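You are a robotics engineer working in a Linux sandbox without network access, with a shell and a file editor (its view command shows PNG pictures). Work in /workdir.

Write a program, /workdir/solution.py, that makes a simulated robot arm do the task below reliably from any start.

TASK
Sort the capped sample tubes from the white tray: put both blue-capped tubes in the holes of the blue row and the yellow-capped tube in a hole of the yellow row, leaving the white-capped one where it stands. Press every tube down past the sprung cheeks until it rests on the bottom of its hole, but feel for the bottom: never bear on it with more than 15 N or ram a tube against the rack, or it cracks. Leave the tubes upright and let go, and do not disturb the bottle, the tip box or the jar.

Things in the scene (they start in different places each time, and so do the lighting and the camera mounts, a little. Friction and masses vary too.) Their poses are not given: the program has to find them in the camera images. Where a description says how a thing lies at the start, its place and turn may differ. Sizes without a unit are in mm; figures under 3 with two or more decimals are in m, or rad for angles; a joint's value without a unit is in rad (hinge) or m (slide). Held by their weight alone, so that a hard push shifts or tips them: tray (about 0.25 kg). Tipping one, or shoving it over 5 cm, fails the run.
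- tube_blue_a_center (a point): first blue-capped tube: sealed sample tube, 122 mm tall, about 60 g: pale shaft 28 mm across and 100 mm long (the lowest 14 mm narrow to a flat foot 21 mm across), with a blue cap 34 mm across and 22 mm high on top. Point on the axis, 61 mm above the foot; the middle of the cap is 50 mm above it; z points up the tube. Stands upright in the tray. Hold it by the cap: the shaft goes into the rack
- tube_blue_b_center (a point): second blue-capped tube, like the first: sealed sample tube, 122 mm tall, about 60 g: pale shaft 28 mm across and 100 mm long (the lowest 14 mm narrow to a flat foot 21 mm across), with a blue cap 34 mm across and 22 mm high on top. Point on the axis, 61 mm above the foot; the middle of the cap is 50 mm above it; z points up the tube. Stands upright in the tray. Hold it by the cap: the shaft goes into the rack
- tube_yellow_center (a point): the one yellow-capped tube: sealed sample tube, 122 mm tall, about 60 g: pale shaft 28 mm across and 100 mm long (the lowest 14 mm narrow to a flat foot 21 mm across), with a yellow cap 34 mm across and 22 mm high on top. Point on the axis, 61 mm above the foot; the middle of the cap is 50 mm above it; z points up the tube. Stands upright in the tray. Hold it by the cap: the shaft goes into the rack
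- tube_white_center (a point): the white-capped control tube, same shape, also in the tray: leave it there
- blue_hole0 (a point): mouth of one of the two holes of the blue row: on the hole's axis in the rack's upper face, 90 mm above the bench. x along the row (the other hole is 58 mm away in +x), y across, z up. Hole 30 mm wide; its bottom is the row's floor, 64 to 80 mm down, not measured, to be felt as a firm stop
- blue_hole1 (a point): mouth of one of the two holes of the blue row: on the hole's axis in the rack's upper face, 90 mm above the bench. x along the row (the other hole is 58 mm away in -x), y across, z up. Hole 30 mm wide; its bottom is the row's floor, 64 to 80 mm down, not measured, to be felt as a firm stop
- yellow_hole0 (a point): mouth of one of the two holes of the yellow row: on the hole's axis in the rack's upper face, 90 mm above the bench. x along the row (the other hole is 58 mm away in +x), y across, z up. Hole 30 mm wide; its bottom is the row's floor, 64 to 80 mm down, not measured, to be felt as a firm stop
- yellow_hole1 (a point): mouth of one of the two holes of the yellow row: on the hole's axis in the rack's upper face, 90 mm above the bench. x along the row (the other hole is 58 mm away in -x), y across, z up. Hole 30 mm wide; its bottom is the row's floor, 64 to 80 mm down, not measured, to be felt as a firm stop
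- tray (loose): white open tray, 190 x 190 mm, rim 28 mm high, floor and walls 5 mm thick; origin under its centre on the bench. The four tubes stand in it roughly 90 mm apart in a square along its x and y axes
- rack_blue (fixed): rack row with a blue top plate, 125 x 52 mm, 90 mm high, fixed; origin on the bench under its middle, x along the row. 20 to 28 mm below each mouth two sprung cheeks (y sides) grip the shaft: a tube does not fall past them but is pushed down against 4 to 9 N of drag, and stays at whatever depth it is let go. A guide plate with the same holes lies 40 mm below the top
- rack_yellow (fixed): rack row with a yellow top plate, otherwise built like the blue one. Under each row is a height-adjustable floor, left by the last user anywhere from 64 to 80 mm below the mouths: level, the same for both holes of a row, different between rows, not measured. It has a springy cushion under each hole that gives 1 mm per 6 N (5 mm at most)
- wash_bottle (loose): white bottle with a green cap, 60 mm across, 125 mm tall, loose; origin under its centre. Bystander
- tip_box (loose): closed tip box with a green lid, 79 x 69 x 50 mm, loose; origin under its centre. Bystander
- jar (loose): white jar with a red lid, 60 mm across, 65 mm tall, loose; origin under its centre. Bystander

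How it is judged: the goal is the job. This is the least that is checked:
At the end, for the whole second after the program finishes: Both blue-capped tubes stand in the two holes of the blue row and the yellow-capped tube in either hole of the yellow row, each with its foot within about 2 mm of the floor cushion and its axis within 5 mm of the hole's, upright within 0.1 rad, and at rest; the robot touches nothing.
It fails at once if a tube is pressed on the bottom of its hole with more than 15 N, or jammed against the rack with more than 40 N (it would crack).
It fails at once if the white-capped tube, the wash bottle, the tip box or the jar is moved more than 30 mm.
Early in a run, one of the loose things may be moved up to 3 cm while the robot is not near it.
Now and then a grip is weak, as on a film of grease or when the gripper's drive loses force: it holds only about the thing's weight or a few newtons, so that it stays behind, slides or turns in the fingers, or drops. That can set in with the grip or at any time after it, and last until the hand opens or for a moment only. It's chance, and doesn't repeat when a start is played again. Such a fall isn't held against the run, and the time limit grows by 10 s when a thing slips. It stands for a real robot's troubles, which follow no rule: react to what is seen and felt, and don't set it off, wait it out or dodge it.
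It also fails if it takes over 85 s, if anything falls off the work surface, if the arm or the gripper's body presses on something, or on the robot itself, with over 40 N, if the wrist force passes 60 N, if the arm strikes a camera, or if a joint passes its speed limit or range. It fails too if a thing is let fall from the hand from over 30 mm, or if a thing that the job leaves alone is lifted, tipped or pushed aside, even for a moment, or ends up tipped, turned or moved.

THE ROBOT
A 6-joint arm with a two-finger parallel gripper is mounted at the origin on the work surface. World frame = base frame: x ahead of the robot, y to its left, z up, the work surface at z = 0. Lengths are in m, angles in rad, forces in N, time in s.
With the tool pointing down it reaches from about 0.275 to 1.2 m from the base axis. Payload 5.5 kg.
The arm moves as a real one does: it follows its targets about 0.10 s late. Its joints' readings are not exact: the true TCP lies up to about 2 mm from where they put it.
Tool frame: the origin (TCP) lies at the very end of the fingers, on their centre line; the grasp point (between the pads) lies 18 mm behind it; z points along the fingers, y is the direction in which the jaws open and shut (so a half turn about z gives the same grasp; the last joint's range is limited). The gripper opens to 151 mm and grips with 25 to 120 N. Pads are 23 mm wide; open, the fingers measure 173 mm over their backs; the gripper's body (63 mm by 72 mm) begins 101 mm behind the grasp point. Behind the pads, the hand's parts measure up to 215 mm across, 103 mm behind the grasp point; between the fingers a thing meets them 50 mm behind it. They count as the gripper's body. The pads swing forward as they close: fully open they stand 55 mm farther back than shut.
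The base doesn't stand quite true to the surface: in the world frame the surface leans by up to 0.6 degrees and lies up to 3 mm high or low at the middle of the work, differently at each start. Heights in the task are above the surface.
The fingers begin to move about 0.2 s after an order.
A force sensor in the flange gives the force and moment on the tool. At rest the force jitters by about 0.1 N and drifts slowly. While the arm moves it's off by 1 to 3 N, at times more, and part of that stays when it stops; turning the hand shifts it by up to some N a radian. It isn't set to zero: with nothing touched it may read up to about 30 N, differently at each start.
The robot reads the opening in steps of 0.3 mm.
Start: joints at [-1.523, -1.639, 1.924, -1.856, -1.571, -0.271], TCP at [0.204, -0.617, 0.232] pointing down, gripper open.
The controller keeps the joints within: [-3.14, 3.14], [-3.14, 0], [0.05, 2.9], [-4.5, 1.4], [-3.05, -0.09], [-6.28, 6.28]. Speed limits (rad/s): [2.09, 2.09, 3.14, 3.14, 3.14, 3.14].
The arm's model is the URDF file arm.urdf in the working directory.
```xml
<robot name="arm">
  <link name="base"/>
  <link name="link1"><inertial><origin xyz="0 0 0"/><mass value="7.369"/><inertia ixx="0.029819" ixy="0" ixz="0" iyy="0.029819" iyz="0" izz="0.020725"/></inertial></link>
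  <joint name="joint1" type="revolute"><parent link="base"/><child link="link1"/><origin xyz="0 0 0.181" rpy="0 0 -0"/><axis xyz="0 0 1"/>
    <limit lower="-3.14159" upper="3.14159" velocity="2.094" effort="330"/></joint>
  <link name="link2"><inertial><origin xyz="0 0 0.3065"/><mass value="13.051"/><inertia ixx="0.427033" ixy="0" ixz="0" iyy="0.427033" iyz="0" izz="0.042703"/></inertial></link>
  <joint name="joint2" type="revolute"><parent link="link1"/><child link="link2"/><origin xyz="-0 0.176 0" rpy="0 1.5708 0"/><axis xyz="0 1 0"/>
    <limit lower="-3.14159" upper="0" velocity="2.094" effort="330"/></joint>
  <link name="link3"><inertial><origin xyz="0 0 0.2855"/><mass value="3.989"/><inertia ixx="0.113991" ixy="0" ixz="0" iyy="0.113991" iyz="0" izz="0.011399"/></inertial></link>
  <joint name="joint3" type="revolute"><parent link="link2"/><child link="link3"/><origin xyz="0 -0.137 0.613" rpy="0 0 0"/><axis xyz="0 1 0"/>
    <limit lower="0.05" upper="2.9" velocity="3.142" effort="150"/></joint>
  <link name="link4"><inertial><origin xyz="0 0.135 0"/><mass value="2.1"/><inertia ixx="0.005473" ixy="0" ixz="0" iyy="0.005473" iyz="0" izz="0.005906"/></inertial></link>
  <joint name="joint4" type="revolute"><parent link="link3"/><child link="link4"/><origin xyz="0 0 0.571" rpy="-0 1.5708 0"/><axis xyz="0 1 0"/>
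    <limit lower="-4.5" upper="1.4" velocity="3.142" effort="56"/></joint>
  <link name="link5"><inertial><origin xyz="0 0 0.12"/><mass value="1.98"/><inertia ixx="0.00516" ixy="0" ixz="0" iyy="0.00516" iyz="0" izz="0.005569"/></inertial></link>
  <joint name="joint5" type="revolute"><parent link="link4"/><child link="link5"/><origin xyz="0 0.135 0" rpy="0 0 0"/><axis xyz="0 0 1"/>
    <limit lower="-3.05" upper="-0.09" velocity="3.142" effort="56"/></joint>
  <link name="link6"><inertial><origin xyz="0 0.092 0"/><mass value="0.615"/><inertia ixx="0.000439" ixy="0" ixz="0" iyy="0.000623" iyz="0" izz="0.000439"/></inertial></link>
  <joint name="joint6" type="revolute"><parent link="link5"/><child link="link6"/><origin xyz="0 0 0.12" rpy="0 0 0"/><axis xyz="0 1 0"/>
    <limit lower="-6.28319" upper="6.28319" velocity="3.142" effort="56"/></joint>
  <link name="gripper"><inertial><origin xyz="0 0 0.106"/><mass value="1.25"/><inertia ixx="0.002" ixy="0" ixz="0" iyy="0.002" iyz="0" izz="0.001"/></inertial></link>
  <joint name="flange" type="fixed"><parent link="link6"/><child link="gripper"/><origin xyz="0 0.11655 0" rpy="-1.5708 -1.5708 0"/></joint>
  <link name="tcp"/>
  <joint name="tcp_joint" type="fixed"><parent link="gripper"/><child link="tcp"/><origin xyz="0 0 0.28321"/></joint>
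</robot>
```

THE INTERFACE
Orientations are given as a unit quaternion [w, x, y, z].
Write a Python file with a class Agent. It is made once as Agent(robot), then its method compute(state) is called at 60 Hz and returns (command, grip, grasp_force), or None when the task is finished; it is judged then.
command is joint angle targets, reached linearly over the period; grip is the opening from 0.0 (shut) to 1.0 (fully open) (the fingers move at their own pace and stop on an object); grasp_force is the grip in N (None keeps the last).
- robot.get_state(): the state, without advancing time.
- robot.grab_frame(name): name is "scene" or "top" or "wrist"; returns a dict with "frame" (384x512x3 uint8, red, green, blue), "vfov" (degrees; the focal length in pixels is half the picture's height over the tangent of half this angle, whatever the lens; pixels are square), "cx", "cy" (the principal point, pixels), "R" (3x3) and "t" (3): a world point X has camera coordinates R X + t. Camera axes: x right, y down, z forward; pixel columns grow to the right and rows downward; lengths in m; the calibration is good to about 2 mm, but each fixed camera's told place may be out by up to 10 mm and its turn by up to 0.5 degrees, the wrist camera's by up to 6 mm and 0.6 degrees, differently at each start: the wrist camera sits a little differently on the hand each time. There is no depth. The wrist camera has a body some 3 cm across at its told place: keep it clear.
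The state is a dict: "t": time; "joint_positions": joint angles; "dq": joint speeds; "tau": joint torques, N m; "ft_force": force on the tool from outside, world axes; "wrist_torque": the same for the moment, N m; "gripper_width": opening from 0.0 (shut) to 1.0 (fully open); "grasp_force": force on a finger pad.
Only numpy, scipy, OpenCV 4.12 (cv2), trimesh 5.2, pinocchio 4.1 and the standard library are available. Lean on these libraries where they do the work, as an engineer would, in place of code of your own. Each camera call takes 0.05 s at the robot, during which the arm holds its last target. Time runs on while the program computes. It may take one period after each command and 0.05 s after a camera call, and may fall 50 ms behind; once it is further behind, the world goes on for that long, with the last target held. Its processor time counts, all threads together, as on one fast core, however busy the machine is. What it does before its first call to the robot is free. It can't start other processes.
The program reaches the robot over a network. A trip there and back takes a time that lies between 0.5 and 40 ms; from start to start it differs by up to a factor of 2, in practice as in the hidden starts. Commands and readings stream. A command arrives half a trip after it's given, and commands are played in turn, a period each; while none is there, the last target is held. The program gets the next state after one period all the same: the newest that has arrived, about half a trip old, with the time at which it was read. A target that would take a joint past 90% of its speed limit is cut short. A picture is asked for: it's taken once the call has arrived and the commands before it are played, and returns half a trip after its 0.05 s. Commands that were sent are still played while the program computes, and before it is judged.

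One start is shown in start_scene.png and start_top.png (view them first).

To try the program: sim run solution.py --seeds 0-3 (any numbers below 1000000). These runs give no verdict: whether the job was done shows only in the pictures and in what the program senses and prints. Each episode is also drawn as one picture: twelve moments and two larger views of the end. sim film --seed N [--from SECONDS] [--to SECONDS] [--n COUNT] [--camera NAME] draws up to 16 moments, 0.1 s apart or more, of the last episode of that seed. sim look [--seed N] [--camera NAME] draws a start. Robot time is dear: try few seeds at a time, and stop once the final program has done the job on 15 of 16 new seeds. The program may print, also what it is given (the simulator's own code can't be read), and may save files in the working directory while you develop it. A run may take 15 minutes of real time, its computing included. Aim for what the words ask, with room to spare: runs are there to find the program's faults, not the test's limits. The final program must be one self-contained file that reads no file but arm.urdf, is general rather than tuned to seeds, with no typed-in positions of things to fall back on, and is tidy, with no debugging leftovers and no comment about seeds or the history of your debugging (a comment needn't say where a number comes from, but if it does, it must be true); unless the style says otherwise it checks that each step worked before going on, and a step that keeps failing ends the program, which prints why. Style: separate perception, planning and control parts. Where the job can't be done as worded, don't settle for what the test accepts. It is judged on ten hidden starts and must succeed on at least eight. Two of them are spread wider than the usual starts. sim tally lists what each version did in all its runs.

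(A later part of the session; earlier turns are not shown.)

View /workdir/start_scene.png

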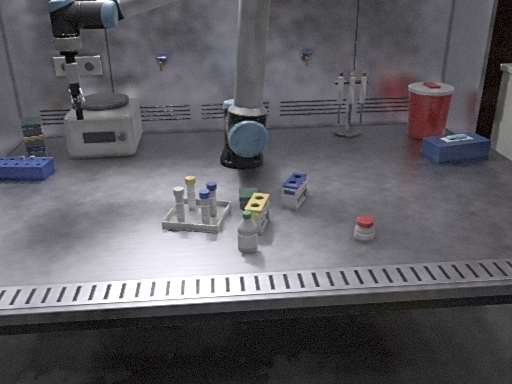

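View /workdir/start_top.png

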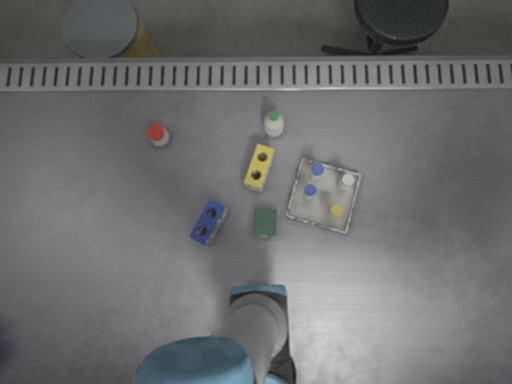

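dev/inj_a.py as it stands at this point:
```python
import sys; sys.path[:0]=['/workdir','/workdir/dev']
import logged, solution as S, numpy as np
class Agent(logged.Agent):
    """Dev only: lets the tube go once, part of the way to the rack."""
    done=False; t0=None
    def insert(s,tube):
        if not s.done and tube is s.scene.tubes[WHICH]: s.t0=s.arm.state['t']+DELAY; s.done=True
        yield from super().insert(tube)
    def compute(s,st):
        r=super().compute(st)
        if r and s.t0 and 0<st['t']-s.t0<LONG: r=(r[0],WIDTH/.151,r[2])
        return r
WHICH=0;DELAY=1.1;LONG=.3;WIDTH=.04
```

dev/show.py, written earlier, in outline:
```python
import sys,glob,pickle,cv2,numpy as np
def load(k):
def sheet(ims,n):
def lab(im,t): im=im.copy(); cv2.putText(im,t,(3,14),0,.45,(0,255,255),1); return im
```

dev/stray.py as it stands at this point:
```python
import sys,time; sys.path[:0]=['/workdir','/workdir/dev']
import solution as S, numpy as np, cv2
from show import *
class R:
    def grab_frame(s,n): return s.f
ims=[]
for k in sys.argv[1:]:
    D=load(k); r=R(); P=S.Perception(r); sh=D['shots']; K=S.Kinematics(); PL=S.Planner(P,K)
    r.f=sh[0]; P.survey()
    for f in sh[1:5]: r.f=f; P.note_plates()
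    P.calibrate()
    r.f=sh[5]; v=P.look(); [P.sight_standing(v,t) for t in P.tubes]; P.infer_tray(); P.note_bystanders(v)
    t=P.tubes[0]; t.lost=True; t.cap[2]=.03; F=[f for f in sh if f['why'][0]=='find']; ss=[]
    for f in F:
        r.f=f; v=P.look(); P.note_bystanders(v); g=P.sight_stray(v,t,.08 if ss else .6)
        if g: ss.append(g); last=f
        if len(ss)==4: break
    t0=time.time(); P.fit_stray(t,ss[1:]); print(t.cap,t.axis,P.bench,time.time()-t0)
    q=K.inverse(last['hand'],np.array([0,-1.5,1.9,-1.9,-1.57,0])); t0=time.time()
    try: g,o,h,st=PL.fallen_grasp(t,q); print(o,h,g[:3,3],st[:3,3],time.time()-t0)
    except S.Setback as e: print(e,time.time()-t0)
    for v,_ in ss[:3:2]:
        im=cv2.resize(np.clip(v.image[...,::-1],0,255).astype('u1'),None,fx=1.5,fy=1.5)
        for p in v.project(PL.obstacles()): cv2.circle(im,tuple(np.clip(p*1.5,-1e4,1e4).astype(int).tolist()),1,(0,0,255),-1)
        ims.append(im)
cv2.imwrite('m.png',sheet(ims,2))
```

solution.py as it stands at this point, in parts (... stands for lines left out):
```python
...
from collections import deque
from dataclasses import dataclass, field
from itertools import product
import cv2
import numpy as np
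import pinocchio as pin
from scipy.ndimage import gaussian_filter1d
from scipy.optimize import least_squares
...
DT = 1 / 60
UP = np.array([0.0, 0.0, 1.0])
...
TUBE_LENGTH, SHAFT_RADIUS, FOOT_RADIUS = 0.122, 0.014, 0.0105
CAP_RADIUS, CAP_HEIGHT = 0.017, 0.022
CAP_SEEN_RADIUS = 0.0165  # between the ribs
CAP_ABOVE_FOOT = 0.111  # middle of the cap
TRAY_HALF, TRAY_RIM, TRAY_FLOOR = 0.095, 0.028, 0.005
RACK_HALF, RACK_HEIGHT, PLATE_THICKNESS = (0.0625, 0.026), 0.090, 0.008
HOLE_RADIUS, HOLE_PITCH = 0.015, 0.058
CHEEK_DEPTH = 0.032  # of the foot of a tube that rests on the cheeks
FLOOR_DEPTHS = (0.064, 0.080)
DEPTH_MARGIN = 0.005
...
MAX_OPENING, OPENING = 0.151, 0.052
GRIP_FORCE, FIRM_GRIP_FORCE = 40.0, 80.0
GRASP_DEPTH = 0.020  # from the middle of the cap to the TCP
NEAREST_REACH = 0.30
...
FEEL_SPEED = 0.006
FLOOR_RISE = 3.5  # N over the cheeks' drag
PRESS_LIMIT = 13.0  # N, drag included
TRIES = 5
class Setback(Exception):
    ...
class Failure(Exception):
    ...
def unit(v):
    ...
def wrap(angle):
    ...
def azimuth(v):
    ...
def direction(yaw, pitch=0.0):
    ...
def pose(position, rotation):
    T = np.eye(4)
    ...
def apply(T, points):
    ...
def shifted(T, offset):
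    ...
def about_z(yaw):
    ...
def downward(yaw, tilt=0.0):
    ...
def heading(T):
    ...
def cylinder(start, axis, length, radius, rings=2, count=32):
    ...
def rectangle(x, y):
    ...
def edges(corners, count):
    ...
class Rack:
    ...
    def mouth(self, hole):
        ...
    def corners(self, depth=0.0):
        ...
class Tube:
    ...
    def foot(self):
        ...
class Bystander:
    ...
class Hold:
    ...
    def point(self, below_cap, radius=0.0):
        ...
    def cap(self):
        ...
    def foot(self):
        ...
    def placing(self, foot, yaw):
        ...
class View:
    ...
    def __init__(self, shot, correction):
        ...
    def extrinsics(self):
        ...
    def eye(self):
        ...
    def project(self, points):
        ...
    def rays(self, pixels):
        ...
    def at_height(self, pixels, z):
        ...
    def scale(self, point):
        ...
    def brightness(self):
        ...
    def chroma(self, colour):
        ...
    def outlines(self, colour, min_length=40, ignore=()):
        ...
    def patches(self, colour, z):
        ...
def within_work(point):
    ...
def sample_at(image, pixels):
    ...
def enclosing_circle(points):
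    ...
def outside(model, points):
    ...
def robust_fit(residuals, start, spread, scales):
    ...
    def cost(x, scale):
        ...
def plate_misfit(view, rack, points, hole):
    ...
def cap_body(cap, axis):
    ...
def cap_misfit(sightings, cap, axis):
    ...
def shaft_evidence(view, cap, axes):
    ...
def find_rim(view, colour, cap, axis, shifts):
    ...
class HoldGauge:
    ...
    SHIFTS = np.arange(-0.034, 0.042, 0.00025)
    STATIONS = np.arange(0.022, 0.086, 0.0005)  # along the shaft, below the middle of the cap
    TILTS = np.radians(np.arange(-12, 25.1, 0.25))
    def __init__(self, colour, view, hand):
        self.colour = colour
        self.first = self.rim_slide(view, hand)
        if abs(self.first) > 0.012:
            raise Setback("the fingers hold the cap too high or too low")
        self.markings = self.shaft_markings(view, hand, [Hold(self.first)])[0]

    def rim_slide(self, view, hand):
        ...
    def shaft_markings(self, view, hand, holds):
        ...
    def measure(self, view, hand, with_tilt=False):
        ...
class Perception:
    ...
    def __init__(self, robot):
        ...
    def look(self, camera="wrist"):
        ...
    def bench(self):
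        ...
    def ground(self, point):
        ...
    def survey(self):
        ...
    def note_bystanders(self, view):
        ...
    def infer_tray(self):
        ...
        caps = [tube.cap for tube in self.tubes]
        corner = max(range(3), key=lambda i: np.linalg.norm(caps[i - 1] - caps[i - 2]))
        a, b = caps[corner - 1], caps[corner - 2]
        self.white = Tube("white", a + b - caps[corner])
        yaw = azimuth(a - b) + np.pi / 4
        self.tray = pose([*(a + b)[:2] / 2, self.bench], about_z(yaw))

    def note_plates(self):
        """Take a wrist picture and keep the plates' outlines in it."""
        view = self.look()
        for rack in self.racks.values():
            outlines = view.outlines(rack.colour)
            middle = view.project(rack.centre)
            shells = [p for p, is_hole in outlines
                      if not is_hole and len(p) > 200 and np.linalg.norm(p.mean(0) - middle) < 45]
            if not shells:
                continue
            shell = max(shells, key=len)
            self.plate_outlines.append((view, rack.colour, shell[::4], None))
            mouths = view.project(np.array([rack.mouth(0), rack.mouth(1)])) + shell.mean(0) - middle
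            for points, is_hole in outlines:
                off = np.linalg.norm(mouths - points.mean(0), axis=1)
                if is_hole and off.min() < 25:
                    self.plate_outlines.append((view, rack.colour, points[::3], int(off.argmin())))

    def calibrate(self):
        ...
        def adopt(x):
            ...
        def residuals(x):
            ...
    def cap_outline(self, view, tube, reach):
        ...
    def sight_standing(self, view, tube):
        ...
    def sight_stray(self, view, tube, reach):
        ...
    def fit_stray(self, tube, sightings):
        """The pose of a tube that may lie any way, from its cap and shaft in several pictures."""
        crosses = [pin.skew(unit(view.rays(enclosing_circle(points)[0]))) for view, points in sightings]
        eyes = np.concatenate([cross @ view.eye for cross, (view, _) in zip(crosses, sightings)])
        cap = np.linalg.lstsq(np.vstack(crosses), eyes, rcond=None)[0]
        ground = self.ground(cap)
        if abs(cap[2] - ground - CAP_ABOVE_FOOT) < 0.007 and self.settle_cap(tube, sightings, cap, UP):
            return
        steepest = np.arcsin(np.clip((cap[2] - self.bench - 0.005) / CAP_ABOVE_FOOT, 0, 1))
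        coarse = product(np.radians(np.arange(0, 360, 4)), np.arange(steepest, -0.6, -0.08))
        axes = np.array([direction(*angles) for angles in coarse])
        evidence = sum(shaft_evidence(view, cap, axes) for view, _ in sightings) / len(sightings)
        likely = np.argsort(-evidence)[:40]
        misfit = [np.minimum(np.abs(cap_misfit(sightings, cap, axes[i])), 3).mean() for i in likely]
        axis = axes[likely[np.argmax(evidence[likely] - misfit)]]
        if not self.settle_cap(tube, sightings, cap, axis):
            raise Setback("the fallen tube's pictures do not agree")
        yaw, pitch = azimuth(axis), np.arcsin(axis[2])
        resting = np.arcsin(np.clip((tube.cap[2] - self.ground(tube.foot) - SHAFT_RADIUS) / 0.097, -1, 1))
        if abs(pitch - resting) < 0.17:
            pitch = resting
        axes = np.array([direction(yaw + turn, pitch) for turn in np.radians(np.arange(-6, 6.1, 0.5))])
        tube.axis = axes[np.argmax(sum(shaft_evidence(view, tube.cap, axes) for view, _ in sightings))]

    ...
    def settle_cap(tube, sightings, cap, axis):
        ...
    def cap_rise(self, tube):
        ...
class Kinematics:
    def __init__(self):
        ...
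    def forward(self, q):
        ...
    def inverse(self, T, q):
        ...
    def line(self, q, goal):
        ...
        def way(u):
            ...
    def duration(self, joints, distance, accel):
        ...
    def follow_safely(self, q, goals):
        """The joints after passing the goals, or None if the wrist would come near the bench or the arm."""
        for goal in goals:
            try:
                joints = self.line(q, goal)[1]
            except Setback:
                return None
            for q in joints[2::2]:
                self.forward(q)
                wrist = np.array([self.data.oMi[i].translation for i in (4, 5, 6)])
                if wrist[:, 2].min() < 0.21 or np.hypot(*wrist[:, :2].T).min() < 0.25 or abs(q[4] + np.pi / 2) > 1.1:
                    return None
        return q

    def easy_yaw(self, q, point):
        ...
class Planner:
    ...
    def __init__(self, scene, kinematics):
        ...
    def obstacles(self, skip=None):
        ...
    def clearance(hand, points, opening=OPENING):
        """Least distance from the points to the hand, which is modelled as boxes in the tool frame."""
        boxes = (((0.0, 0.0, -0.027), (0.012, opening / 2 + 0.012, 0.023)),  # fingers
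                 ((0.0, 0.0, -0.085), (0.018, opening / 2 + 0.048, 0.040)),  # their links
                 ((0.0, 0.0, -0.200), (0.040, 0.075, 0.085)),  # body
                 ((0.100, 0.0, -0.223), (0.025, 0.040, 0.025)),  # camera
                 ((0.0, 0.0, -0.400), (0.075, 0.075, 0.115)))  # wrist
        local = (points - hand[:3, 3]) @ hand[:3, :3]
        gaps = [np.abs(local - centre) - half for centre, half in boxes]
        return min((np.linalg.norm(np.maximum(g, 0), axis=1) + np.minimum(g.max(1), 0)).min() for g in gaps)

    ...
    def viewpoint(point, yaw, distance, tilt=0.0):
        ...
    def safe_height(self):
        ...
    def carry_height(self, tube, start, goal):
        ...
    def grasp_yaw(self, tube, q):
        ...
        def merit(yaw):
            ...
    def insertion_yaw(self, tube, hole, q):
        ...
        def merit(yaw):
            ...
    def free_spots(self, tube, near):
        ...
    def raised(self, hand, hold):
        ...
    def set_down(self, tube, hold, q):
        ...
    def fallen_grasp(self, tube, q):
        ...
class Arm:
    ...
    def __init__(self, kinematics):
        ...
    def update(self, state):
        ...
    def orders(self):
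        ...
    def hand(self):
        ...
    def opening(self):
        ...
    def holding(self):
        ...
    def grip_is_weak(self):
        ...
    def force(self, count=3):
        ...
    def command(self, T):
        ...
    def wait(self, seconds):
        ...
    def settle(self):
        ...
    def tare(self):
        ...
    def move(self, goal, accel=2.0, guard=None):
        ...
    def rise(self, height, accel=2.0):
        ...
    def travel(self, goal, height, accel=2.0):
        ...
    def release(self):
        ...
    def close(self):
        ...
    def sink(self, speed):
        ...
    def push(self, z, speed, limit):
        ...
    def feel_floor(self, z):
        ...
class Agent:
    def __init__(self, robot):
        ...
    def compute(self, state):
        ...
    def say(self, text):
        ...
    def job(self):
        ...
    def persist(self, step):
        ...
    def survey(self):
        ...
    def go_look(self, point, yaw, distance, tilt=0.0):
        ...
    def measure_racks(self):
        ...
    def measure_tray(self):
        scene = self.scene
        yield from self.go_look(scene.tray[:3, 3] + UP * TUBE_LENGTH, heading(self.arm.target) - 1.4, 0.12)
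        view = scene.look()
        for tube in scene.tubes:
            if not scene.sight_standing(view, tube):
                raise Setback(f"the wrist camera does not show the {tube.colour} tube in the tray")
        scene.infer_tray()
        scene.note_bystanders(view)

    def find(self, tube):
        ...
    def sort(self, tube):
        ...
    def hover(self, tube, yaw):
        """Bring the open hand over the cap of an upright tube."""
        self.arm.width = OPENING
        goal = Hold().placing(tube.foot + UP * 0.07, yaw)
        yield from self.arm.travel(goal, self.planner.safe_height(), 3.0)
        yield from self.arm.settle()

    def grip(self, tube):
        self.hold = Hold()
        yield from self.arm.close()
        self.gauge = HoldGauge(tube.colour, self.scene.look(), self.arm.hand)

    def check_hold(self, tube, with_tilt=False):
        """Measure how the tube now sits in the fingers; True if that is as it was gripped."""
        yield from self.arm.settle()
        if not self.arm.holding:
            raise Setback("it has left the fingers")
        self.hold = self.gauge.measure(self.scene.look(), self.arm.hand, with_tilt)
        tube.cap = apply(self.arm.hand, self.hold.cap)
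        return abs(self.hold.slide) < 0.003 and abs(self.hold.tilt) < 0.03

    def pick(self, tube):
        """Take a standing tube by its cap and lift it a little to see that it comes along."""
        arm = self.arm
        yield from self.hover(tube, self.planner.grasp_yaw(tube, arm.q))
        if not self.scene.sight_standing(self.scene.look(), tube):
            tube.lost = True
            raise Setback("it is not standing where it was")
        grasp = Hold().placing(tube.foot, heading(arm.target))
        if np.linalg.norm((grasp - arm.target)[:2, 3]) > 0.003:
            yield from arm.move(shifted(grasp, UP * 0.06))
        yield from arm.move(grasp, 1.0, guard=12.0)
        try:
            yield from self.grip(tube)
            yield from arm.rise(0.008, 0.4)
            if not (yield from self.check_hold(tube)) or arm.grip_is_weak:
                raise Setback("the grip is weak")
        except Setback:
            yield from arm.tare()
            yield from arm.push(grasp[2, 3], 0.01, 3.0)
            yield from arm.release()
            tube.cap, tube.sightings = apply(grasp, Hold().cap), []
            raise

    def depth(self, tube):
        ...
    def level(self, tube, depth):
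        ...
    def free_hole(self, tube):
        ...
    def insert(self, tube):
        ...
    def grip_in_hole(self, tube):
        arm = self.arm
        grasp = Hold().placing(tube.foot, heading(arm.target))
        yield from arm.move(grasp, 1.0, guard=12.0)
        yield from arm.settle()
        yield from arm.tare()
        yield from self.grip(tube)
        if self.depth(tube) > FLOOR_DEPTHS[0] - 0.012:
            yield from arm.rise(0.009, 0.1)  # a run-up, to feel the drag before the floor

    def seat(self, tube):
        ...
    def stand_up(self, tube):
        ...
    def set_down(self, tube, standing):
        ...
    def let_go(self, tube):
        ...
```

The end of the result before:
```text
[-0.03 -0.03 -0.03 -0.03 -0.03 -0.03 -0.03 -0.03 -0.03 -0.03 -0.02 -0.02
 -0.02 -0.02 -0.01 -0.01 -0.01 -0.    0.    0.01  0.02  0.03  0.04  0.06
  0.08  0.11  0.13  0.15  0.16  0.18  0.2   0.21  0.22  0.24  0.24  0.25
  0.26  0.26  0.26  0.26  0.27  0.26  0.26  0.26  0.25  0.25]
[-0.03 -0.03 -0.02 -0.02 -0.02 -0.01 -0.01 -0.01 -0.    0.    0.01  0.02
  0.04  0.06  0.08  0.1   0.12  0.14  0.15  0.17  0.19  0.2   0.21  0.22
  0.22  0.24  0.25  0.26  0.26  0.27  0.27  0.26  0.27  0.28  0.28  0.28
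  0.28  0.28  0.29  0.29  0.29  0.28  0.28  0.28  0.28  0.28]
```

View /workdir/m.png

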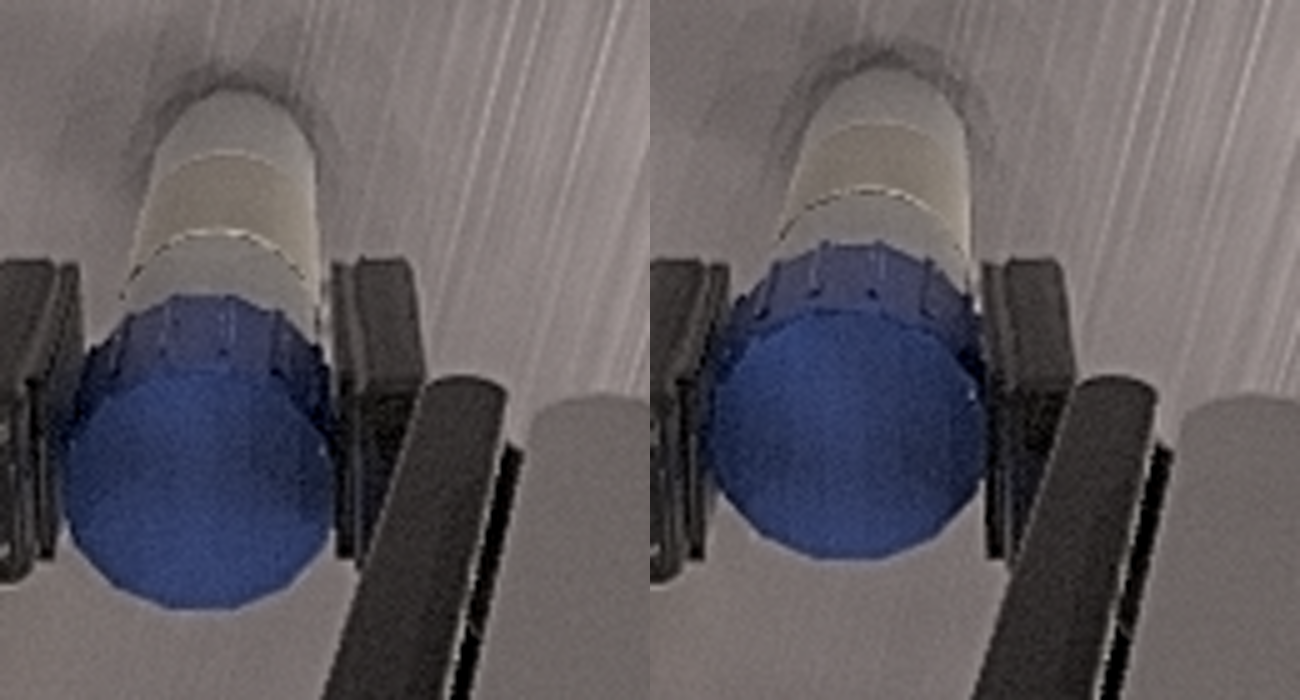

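```bash
cd /workdir; cat > dev/ed.py <<'E'
s=open('/workdir/solution.py').read()
def rep(a,b):
    global s
    assert s.count(a)==1,(s.count(a),a)
    s=s.replace(a,b)
def between(a,b,new):
    global s
    i=s.index(a); j=s.index(b,i) if b else len(s); s=s[:i]+new+s[j:]
def save(): open('/workdir/solution.py','w').write(s)
E
python - <<'E'
import sys; sys.path.insert(0,'dev')
from ed import *
rep('''    def note_plates(self):''','''    def fit_tray(self, view):
        """Move the inferred tray to where its rim shows brighter than what lies on either side of it."""
        image = view.brightness()
        loops = [edges(rectangle(half, half), 10) + UP * TRAY_RIM for half in TRAY_HALF + np.array([-0.0025, -0.009, 0.004])]
        shifts = np.array(list(product(np.arange(-0.018, 0.0181, 0.002), np.arange(-0.018, 0.0181, 0.002), [0.0])))
        best = []
        for turn in np.radians(np.arange(-12, 12.1, 1.5)):
            turned = pose(self.tray[:3, 3], about_z(turn) @ self.tray[:3, :3])
            rim, inner, outer = (sample_at(image, view.project(apply(turned, loop) + shifts[:, None])) for loop in loops)
            contrast = (np.tanh((rim - inner) / 0.15) + np.tanh((rim - outer) / 0.15)).mean(1)
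            best.append((contrast.max(), shifted(turned, shifts[contrast.argmax()])))
        self.tray = max(best, key=lambda b: b[0])[1]

    def note_plates(self):''')
rep('''        scene.infer_tray()
        scene.note_bystanders(view)''','''        scene.infer_tray()
        scene.fit_tray(view)
        scene.note_bystanders(view)''')
between("        resting = np.arcsin","        if abs(pitch - resting)",'''        # A cap or a foot that is about as low as it can be lies on the ground.
        lying = self.ground(tube.cap) + CAP_SEEN_RADIUS
        cap_level = lying if tube.cap[2] < lying + 0.005 else tube.cap[2]
        resting = np.arcsin(np.clip((cap_level - self.ground(tube.foot) - SHAFT_RADIUS) / 0.097, -1, 1))
''')
rep('''        if not self.scene.sight_standing(self.scene.look(), tube):
            tube.lost = True
            raise Setback("it is not standing where it was")
''','''        yield from self.sight_at_rest(tube)
''')
rep('''    def pick(self, tube):''','''    def sight_at_rest(self, tube):
        """Measure where a tube stands; one that has been handled is watched until it stops rocking."""
        seen = deque(maxlen=3 if tube.setbacks else 1)
        for _ in range(20):
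            if not self.scene.sight_standing(self.scene.look(), tube):
                tube.lost = True
                raise Setback("it is not standing where it was")
            seen.append(tube.cap)
            if len(seen) == seen.maxlen and np.ptp(seen, axis=0)[:2].max() < 0.001:
                return
            tube.sightings = []
            yield from self.arm.wait(0.05)
        raise Setback("it does not come to rest")

    def pick(self, tube):''')
rep('''            yield from self.grip(tube)
            yield from arm.rise(0.008''','''            yield from self.grip(tube, 0.006)
            yield from arm.rise(0.008''')
rep('''        yield from self.grip(tube)
        if self.depth''','''        yield from self.grip(tube, 0.012)
        if self.depth''')
rep('''        if abs(self.first) > 0.012:
            raise Setback("the fingers hold the cap too high or too low")
''','')
rep('''    def grip(self, tube):
''','''    def grip(self, tube, tolerance):
''')
rep('''self.scene.look(), self.arm.hand)

''','''self.scene.look(), self.arm.hand)
        if abs(self.gauge.first) > tolerance:
            raise Setback("the cap does not sit right between the fingers")

''')
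save()
E
sed -i 's/P.infer_tray(); P.note_bystanders(v)/P.infer_tray(); t0=time.time(); P.fit_tray(v); print(time.time()-t0); P.note_bystanders(v)/' dev/stray.py
OMP_NUM_THREADS=1 python dev/stray.py 9655697 9656240
(cat dev/inject.py; echo "WHICH=0;DELAY=1.2;LONG=.08;WIDTH=.04") > dev/inj_a.py; sim run dev/inj_a.py --seeds 7-10
```

View /workdir/m.png

```text
0.08150410652160645
[ 0.42974965 -0.02045994  0.01396333] [-0.99221644 -0.12182886  0.0257732 ] 0.0008224205079756242 0.08496856689453125
there is no room to take hold of it 0.08939814567565918
0.08516764640808105
[ 0.61083971 -0.1798095   0.01796913] [0.9759717  0.21636772 0.0257732 ] 0.0032492704914718062 0.08117842674255371
0.052000000000000005 Hold(slide=np.float64(0.011492272920105183), tilt=np.float64(0.9599310885968813), station=0.0) [ 0.60625249 -0.18082647  0.01087656] [ 0.68428233 -0.19973089  0.10936944] 0.10552024841308594
seed 7: ran (32.28 s, 0.49 s of it while the program computed)
  peaks (forces smoothed over 0.04 s; joint_speed as a share of its limit): {'wrist_N': 4.82, 'joint_speed': 0.8}
  printed:
      6.1 s:    cal [ -2.    0.7  -2.4  -4.7   3.5 -10.3  -0.8] [[570.7, 58.1, 90.0], [503.4, 214.3, 92.6]] by 3
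    log /workdir/dev/logs/1799220051034.pkl
     12.4 s: blue tube: it has left the fingers
     16.5 s: found the blue tube fallen over
     16.5 s: blue tube: there is no room to take hold of it
     20.1 s: found the blue tube fallen over
     20.1 s: blue tube: there is no room to take hold of it
     23.6 s: found the blue tube fallen over
     23.6 s: blue tube: there is no room to take hold of it
     27.3 s: found the blue tube fallen over
     27.3 s: blue tube: there is no room to take hold of it
     30.9 s: found the blue tube fallen over
     30.9 s: blue tube: there is no room to take hold of it
     30.9 s: giving up: the blue tube could not be seated: there is no room to take hold of it
seed 8: ran (33.84 s, 0.67 s of it while the program computed)
  peaks (forces smoothed over 0.04 s; joint_speed as a share of its limit): {'wrist_N': 4.92, 'joint_speed': 0.82}
  printed:
      6.2 s:    cal [-0.3  1.9 -0.8 -0.7 -0.8 -2.   3. ] [[468.9, 207.0, 88.6], [507.8, 11.9, 90.5]] by 3
    log /workdir/dev/logs/1799220052555.pkl
     13.0 s: blue tube: it has left the fingers
     17.6 s: found the blue tube fallen over
     17.6 s: blue tube: there is no room to take hold of it
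     21.3 s: found the blue tube fallen over
     21.3 s: blue tube: there is no room to take hold of it
     25.0 s: found the blue tube fallen over
     25.0 s: blue tube: there is no room to take hold of it
     28.7 s: found the blue tube fallen over
     28.7 s: blue tube: there is no room to take hold of it
     32.4 s: found the blue tube fallen over
     32.4 s: blue tube: there is no room to take hold of it
     32.5 s: giving up: the blue tube could not be seated: there is no room to take hold of it
seed 9: ran (34.75 s, 0.8 s of it while the program computed)
  peaks (forces smoothed over 0.04 s; joint_speed as a share of its limit): {'wrist_N': 5.07, 'joint_speed': 0.82}
  printed:
      6.2 s:    cal [ 3.   2.4 -1.6 10.1  0.7 -6.1 -3.3] [[547.6, 293.2, 87.0], [592.9, 97.5, 89.1]] by 3
     10.6 s:    hold first -0.8 slide 7.3 tilt 0.000 pad 2
    log /workdir/dev/logs/1799220058581.pkl
     11.9 s: blue tube: the grip is weak
     17.7 s: blue tube: it has left the fingers
     22.7 s: found the blue tube fallen over
     22.7 s: blue tube: there is no room to take hold of it
     26.3 s: found the blue tube fallen over
     26.3 s: blue tube: there is no room to take hold of it
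     29.8 s: found the blue tube fallen over
     29.8 s: blue tube: there is no room to take hold of it
     33.3 s: found the blue tube fallen over
     33.3 s: blue tube: there is no room to take hold of it
     33.4 s: giving up: the blue tube could not be seated: there is no room to take hold of it
seed 10: ran (33.24 s, 0.8 s of it while the program computed)
  peaks (forces smoothed over 0.04 s; joint_speed as a share of its limit): {'wrist_N': 8.22, 'joint_speed': 0.74}
  printed:
      6.5 s:    cal [-4.1  1.   4.5 -3.9 -1.3 -6.9  1.2] [[463.7, 60.1, 92.4], [591.3, 162.6, 93.0]] by 3
    log /workdir/dev/logs/1799220054184.pkl
     13.2 s: blue tube: it has left the fingers
     17.4 s: found the blue tube fallen over
     17.4 s: blue tube: there is no room to take hold of it
     20.9 s: found the blue tube fallen over
     20.9 s: blue tube: there is no room to take hold of it
     24.6 s: found the blue tube fallen over
     24.6 s: blue tube: there is no room to take hold of it
     28.2 s: found the blue tube fallen over
     28.2 s: blue tube: there is no room to take hold of it
     31.8 s: found the blue tube fallen over
     31.8 s: blue tube: there is no room to take hold of it
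     31.9 s: giving up: the blue tube could not be seated: there is no room to take hold of it
seed 7 drawn, picture: /workdir/pics/film_16_7.png
seed 8 drawn, picture: /workdir/pics/film_16_8.png
seed 9 drawn, picture: /workdir/pics/film_16_9.png
seed 10 drawn, picture: /workdir/pics/film_16_10.png
4 run
```

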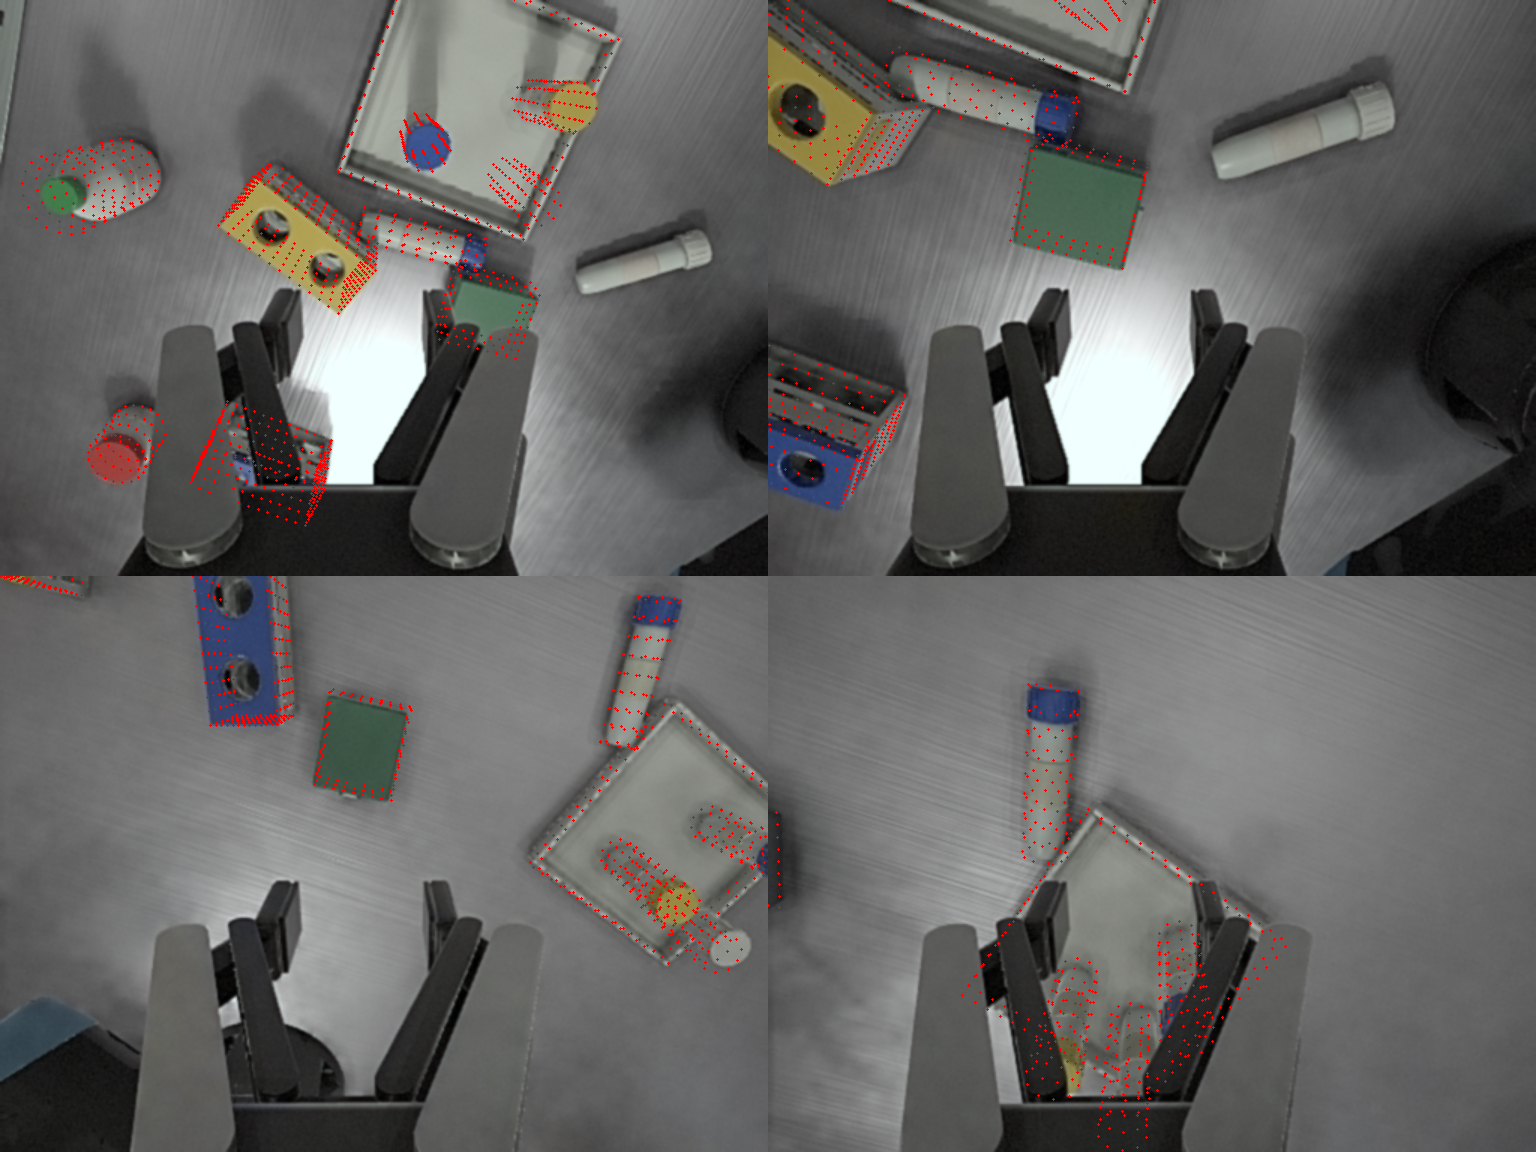

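```bash
cd /workdir; python - <<'E'
s=open('dev/stray.py').read()
s=s.replace("    for v,_ in ss[:3:2]:","""    pts=PL.obstacles(t); yaw,pitch=S.azimuth(-t.axis),np.arcsin(t.axis[2])
    for station in (0,.048,.07):
        row=[]
        for tilt in np.radians([45,33,20,0,-20]):
            Rm=S.downward(yaw,tilt); g=S.pose(t.cap-t.axis*station+Rm[:,2]*.01,Rm); up=PL.raised(g,S.Hold())
            row.append('%5.1f %s'%(1e3*min(PL.clearance(S.shifted(g,S.UP*h),pts,.042 if not station else .036) for h in(0,.03,.06,.09)),'ok' if K.follow_safely(q,[up,g]) is not None else 'NO'))
        print(station,*row,sep=' | ')
    for v,_ in ss[1:2]:""")
open('dev/stray.py','w').write(s)
E
OMP_NUM_THREADS=1 python dev/stray.py 0051034 0052555 0058581 0054184 9655697
```

View /workdir/m.png

```text
0.08541464805603027
[ 0.5183335  -0.00831053  0.01656807] [-0.91324199  0.40660153  0.0257732 ] 0.0012818683002664977 0.10384559631347656
there is no room to take hold of it 0.09246444702148438
0 | -13.4 NO | -16.8 NO | -17.6 NO | -15.5 ok | -18.3 ok
0.048 | -17.4 NO | -17.4 NO | -16.6 ok | -11.5 ok | -13.2 ok
0.07 | -20.4 NO | -16.5 ok | -12.1 ok | -13.0 ok | -10.0 ok
0.07242798805236816
[ 0.41743607 -0.01356924  0.01401145] [-0.89071055  0.45383969  0.0257732 ] -0.00043883987403757485 0.08531355857849121
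there is no room to take hold of it 0.0737004280090332
0 | -15.3 NO |  -9.1 NO |  -7.3 NO | -13.3 ok | -17.7 ok
0.048 | -17.2 NO | -18.0 NO | -17.2 NO | -15.1 ok | -17.5 ok
0.07 | -17.9 NO | -17.7 NO | -17.9 NO | -17.9 ok | -17.6 ok
0.0730750560760498
[0.50761433 0.0989119  0.01425934] [-0.01709572  0.97941286  0.20114219] -0.0019273562625492235 0.08104562759399414
there is no room to take hold of it 0.12229490280151367
0 | -11.2 ok | -17.9 ok | -17.1 ok | -17.1 ok | -17.9 ok
0.048 | -17.9 ok | -17.3 ok | -17.5 ok |  -8.5 ok | -12.9 ok
0.07 | -29.9 ok | -17.7 ok | -14.3 ok | -12.9 ok | -13.6 ok
0.09091854095458984
[0.44550299 0.01769433 0.01936868] [-0.13912687  0.98993912  0.0257732 ] 0.0027158913162650955 0.11490869522094727
there is no room to take hold of it 0.10439324378967285
0 | -17.9 NO | -16.6 ok | -16.7 ok | -16.9 ok |  -8.8 ok
0.048 | -19.1 NO | -17.3 ok |  -7.4 ok |  -4.4 ok |  -5.2 ok
0.07 | -19.9 NO |  -9.1 ok |  -6.6 ok |  -0.9 ok |  -3.9 ok
0.08265185356140137
[ 0.42974965 -0.02045994  0.01396333] [-0.99221644 -0.12182886  0.0257732 ] 0.0008224205079756242 0.08880281448364258
there is no room to take hold of it 0.09063601493835449
0 | -15.9 NO | -12.2 NO |  -9.9 NO | -11.7 ok |  -9.5 ok
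0.048 | -17.8 NO | -13.0 NO | -13.0 NO |   3.5 ok |  -5.1 ok
0.07 | -13.0 NO | -13.0 NO |  -8.6 NO |   2.2 ok | -17.5 ok
```

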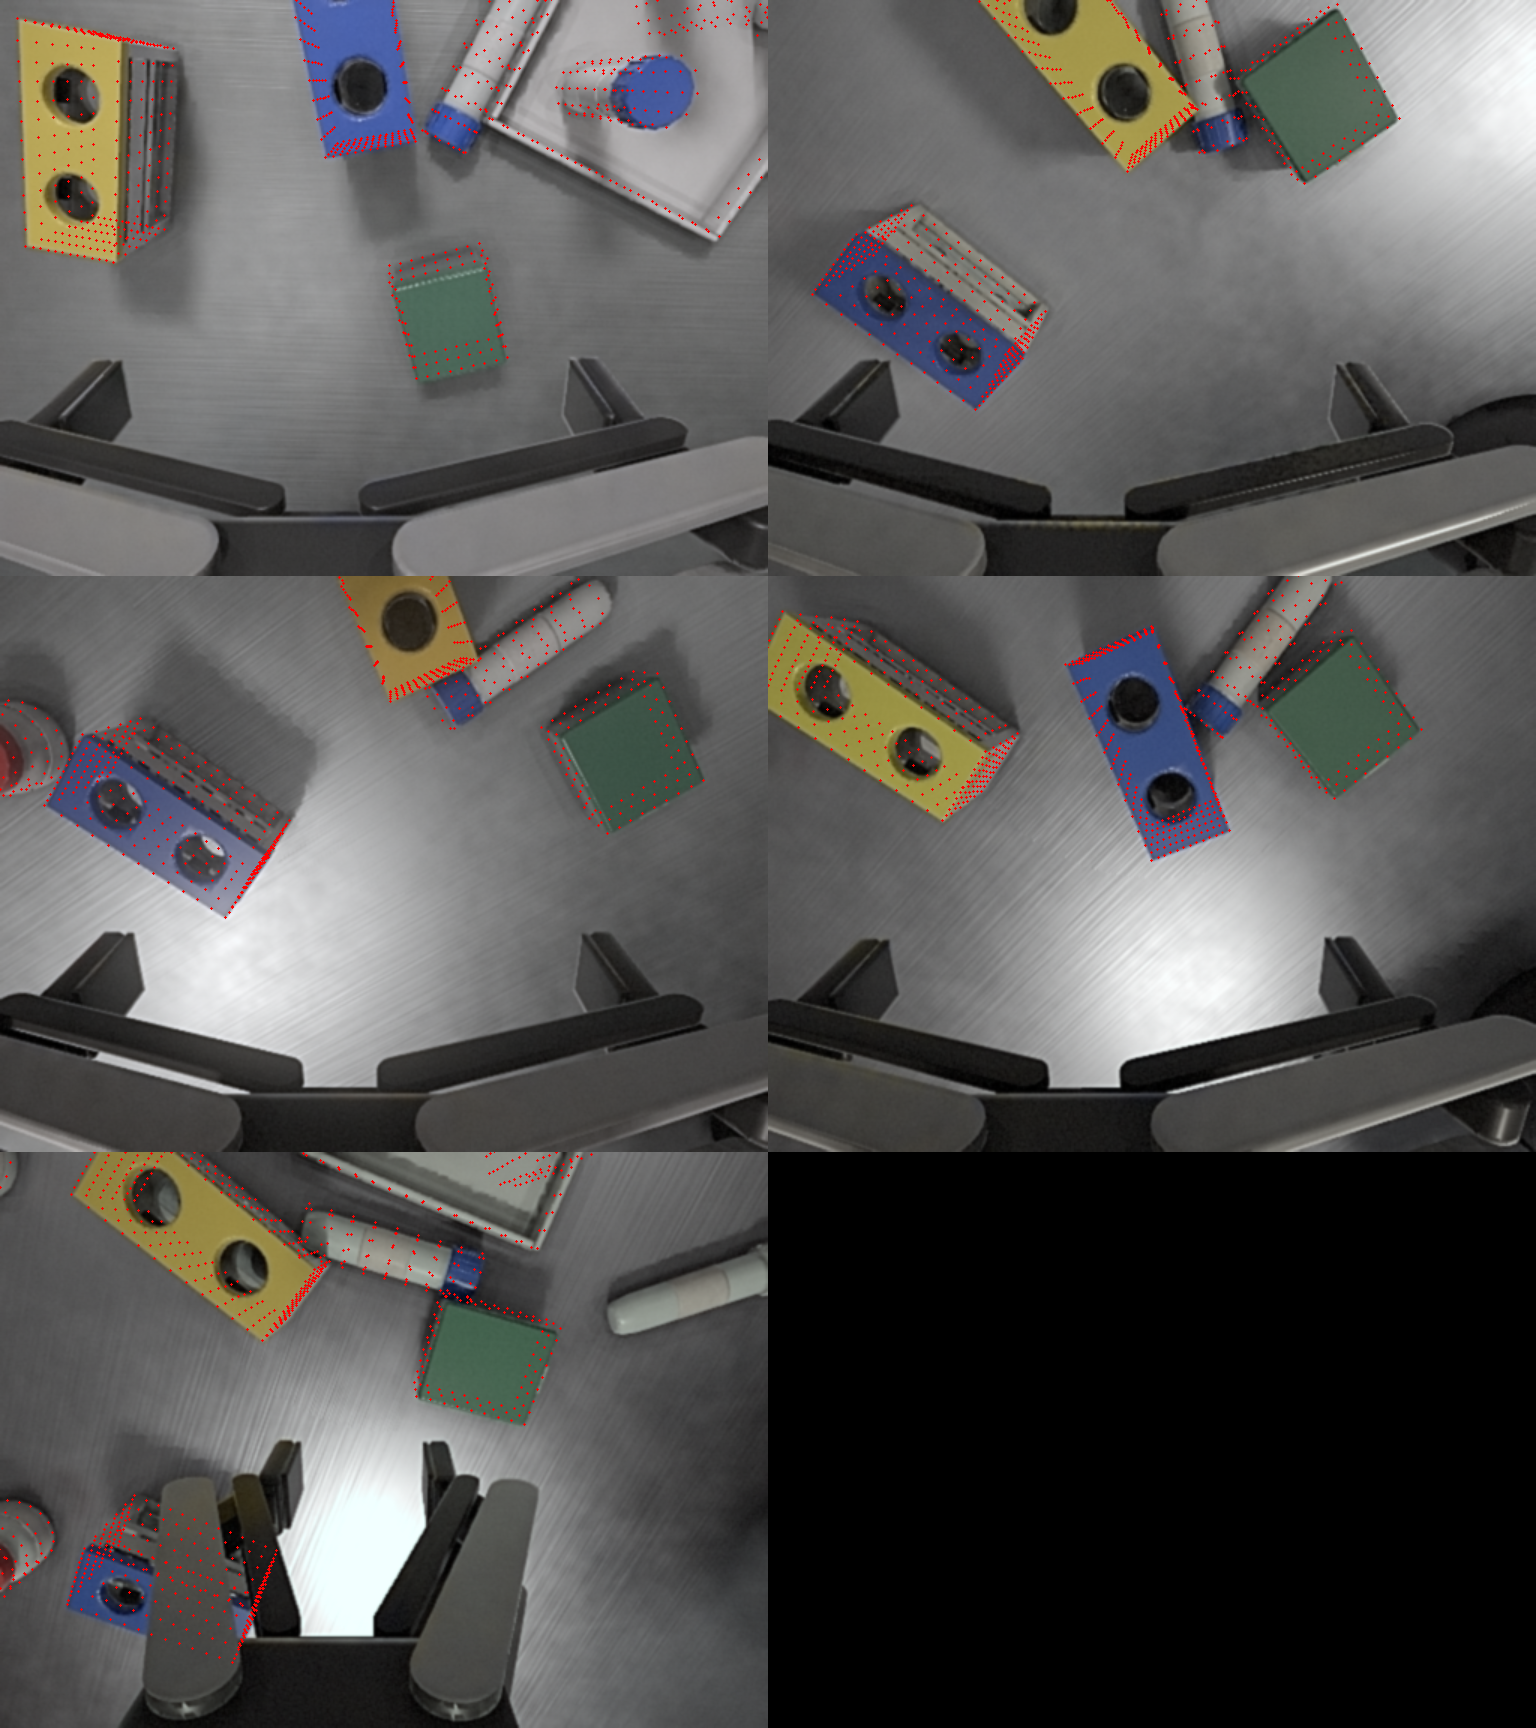

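```bash
cd /workdir; python - <<'E'
import sys; sys.path.insert(0,'dev')
from ed import *
between("        boxes = (((0.0","        local = (points - hand",'''        boxes = (((0.0, 0.0, -0.020), (0.012, opening / 2 + 0.012, 0.020)),  # fingers
                 ((0.0, 0.0, -0.047), (0.012, opening / 2 + 0.019, 0.010)),  # knuckles
                 ((0.0, 0.0, -0.090), (0.017, opening / 2 + 0.034, 0.036)),  # links
                 ((0.0, 0.0, -0.202), (0.038, 0.048, 0.083)),  # body
                 ((0.100, 0.0, -0.223), (0.025, 0.040, 0.025)),  # camera
                 ((0.0, 0.0, -0.400), (0.075, 0.075, 0.115)))  # wrist
''')
rep('''                wrist = np.array([self.data.oMi[i].translation for i in (4, 5, 6)])
                if wrist[:, 2].min() < 0.21 or np.hypot(*wrist[:, :2].T).min() < 0.25 or abs(q[4] + np.pi / 2) > 1.1:
                    return None''','''                wrist = np.array([self.data.oMi[i].translation for i in (4, 5, 6)])
                if wrist[:, 2].min() < 0.21 or np.hypot(*wrist[2, :2]) < 0.27 or q[2] > 2.7 or abs(q[4] + np.pi / 2) > 1.1:
                    return None''')
save()
E
cat > dev/stats.py <<'E'
import sys,time,pickle,os; sys.path[:0]=['/workdir','/workdir/dev']
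import solution as S, numpy as np, cv2
from show import *
from itertools import product
class R:
    def grab_frame(s,n): return s.f
def scene(k):
    D=load(k); r=R(); P=S.Perception(r); sh=D['shots']
    r.f=sh[0]; P.survey()
    for f in sh[1:5]: r.f=f; P.note_plates()
    P.calibrate()
    r.f=sh[5]; v=P.look(); [P.sight_standing(v,t) for t in P.tubes]; P.infer_tray(); P.fit_tray(v); P.note_bystanders(v)
    return P
def segd(pts,t):
    s=np.clip((t.cap-pts)@t.axis,-.011,.111); return np.linalg.norm(pts-t.cap+s[:,None]*t.axis,axis=1).min()
def samples(P,PL,n,rng):
    t=P.tubes[0]; a=t.cap.copy(); b=P.racks['blue'].centre; pts=PL.obstacles(t); out=[]
    while len(out)<n:
        c=a+(b-a)*rng.random()+rng.normal(0,.07,3); c[2]=P.ground(c)+.017; t.cap=c; t.axis=S.direction(rng.random()*6.28,.03)
        if segd(pts,t)>.0145 and P.ground(t.foot)==P.ground(c) and c[0]>.3 and min(np.linalg.norm((c-t.axis*.05-x)[:2]) for x in [r.centre for r in P.racks.values()]+[x.top for x in P.bystanders])>.04: out.append((c,t.axis))
    return out
KS=['0051034','0052555','0058581','0054184','9655697','9656240','9478261','9480640']
if __name__=='__main__':
  K=S.Kinematics(); rng=np.random.default_rng(0); rows=[]
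  for k in KS:
    P=scene(k); PL=S.Planner(P,K); t=P.tubes[0]; pts=PL.obstacles(t); q0=np.array([0,-1.5,1.9,-1.9,-1.57,0])
    def can(stations,tilts,rolls):
        near=pts[np.linalg.norm((pts-t.cap)[:,:2],axis=1)<.35]
        for st,tilt,roll in product(stations,np.radians(tilts),np.radians(rolls)):
            if st and tilt>.62: continue
            Rm=S.pin.exp3(t.axis*roll)@S.downward(S.azimuth(-t.axis),tilt); g=S.pose(t.cap-t.axis*st+Rm[:,2]*.007,Rm)
            if all(PL.clearance(S.shifted(g,-Rm[:,2]*h),near,.036 if st else .042)>0 for h in(0,.03,.06,.09)) and K.follow_safely(q0,[PL.raised(g,S.Hold()),g]) is not None: return True
        return False
    for c,ax in samples(P,PL,15,rng):
        t.cap,t.axis=c,ax
        a=can([0,.048,.07],[45,33,17],[0]); b=a or can([0,.048,.07],[45,33,17],[-17,17]); d=b or can([0,.048,.07,.09],[0,-20,-35],[0,-17,17]); e=b
        for sg in(1,-1):
            for dist in np.arange(.02,.15,.02):
                if e: break
                t.cap=c+sg*dist*S.direction(S.azimuth(ax))
                if segd(pts,t)<.01: break
                e=can([0,.048,.07],[45,33,17],[0,-17,17])
        rows.append((P.ground(c)>P.bench,a,b,d,e,d or e))
  rows=np.array(rows); print('in tray, direct, +roll, +twostage, +drag, both'); print(rows.mean(0),rows[rows[:,0]].mean(0))
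E
time OMP_NUM_THREADS=1 python dev/stats.py;  OMP_NUM_THREADS=1 python dev/stray.py 0051034 0052555 0058581 0054184 9655697
```

```text
in tray, direct, +roll, +twostage, +drag, both
[0.00833333 0.875      0.93333333 0.99166667 1.         1.        ] [1. 0. 1. 1. 1. 1.]
0.0592648983001709
[ 0.5183335  -0.00831053  0.01656807] [-0.91324199  0.40660153  0.0257732 ] 0.0012818683002664977 0.07159900665283203
there is no room to take hold of it 0.08620285987854004
0 |  -8.9 NO |  -9.9 NO | -16.0 ok | -14.5 ok |  -7.6 ok
0.048 | -15.7 NO | -14.5 NO |  -8.9 ok |  -8.9 ok |  -9.7 ok
0.07 | -11.5 NO |  -9.8 ok |  -9.8 ok |  -7.8 ok | -10.0 ok
0.09760308265686035
[ 0.41743607 -0.01356924  0.01401145] [-0.89071055  0.45383969  0.0257732 ] -0.00043883987403757485 0.09972286224365234
there is no room to take hold of it 0.10976290702819824
0 | -10.4 NO |  -7.3 NO |  -7.8 NO |  -8.7 ok | -16.7 ok
0.048 | -10.3 NO | -14.1 NO | -16.2 NO | -14.1 ok | -16.3 ok
0.07 | -16.6 NO | -16.7 NO | -16.9 NO | -16.3 ok |  -7.9 ok
0.07994627952575684
[0.50761433 0.0989119  0.01425934] [-0.01709572  0.97941286  0.20114219] -0.0019273562625492235 0.0888359546661377
there is no room to take hold of it 2.719778060913086
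0 |  -9.8 ok | -12.8 ok | -16.1 ok | -16.1 ok | -15.4 ok
0.048 | -16.9 ok | -16.3 ok | -15.4 ok |   0.5 ok |  -0.1 ok
0.07 | -20.7 ok | -15.8 ok |  -3.2 ok |  -0.1 ok |   0.2 ok
0.054212093353271484
[0.44550299 0.01769433 0.01936868] [-0.13912687  0.98993912  0.0257732 ] 0.0027158913162650955 0.0838010311126709
there is no room to take hold of it 0.09477972984313965
0 | -16.5 ok | -15.6 ok | -15.7 ok | -15.9 ok |  -6.8 ok
0.048 | -15.9 ok | -14.7 ok |  -9.4 ok |  -7.6 ok |  -7.9 ok
0.07 | -17.0 ok |  -6.7 ok |  -8.3 ok |  -6.2 ok |  -4.4 ok
0.06774091720581055
[ 0.42974965 -0.02045994  0.01396333] [-0.99221644 -0.12182886  0.0257732 ] 0.0008224205079756242 0.08403754234313965
there is no room to take hold of it 2.0803470611572266
0 | -10.8 NO | -10.9 NO | -10.9 NO | -11.7 ok | -10.7 ok
0.048 | -10.2 NO |  -5.5 NO |   5.2 NO |   6.9 ok |  -4.1 ok
0.07 |  -1.6 NO |   2.2 NO |   4.7 ok |   3.2 ok | -16.5 ok

real	0m12.068s
user	0m11.655s
sys	0m0.296s
```

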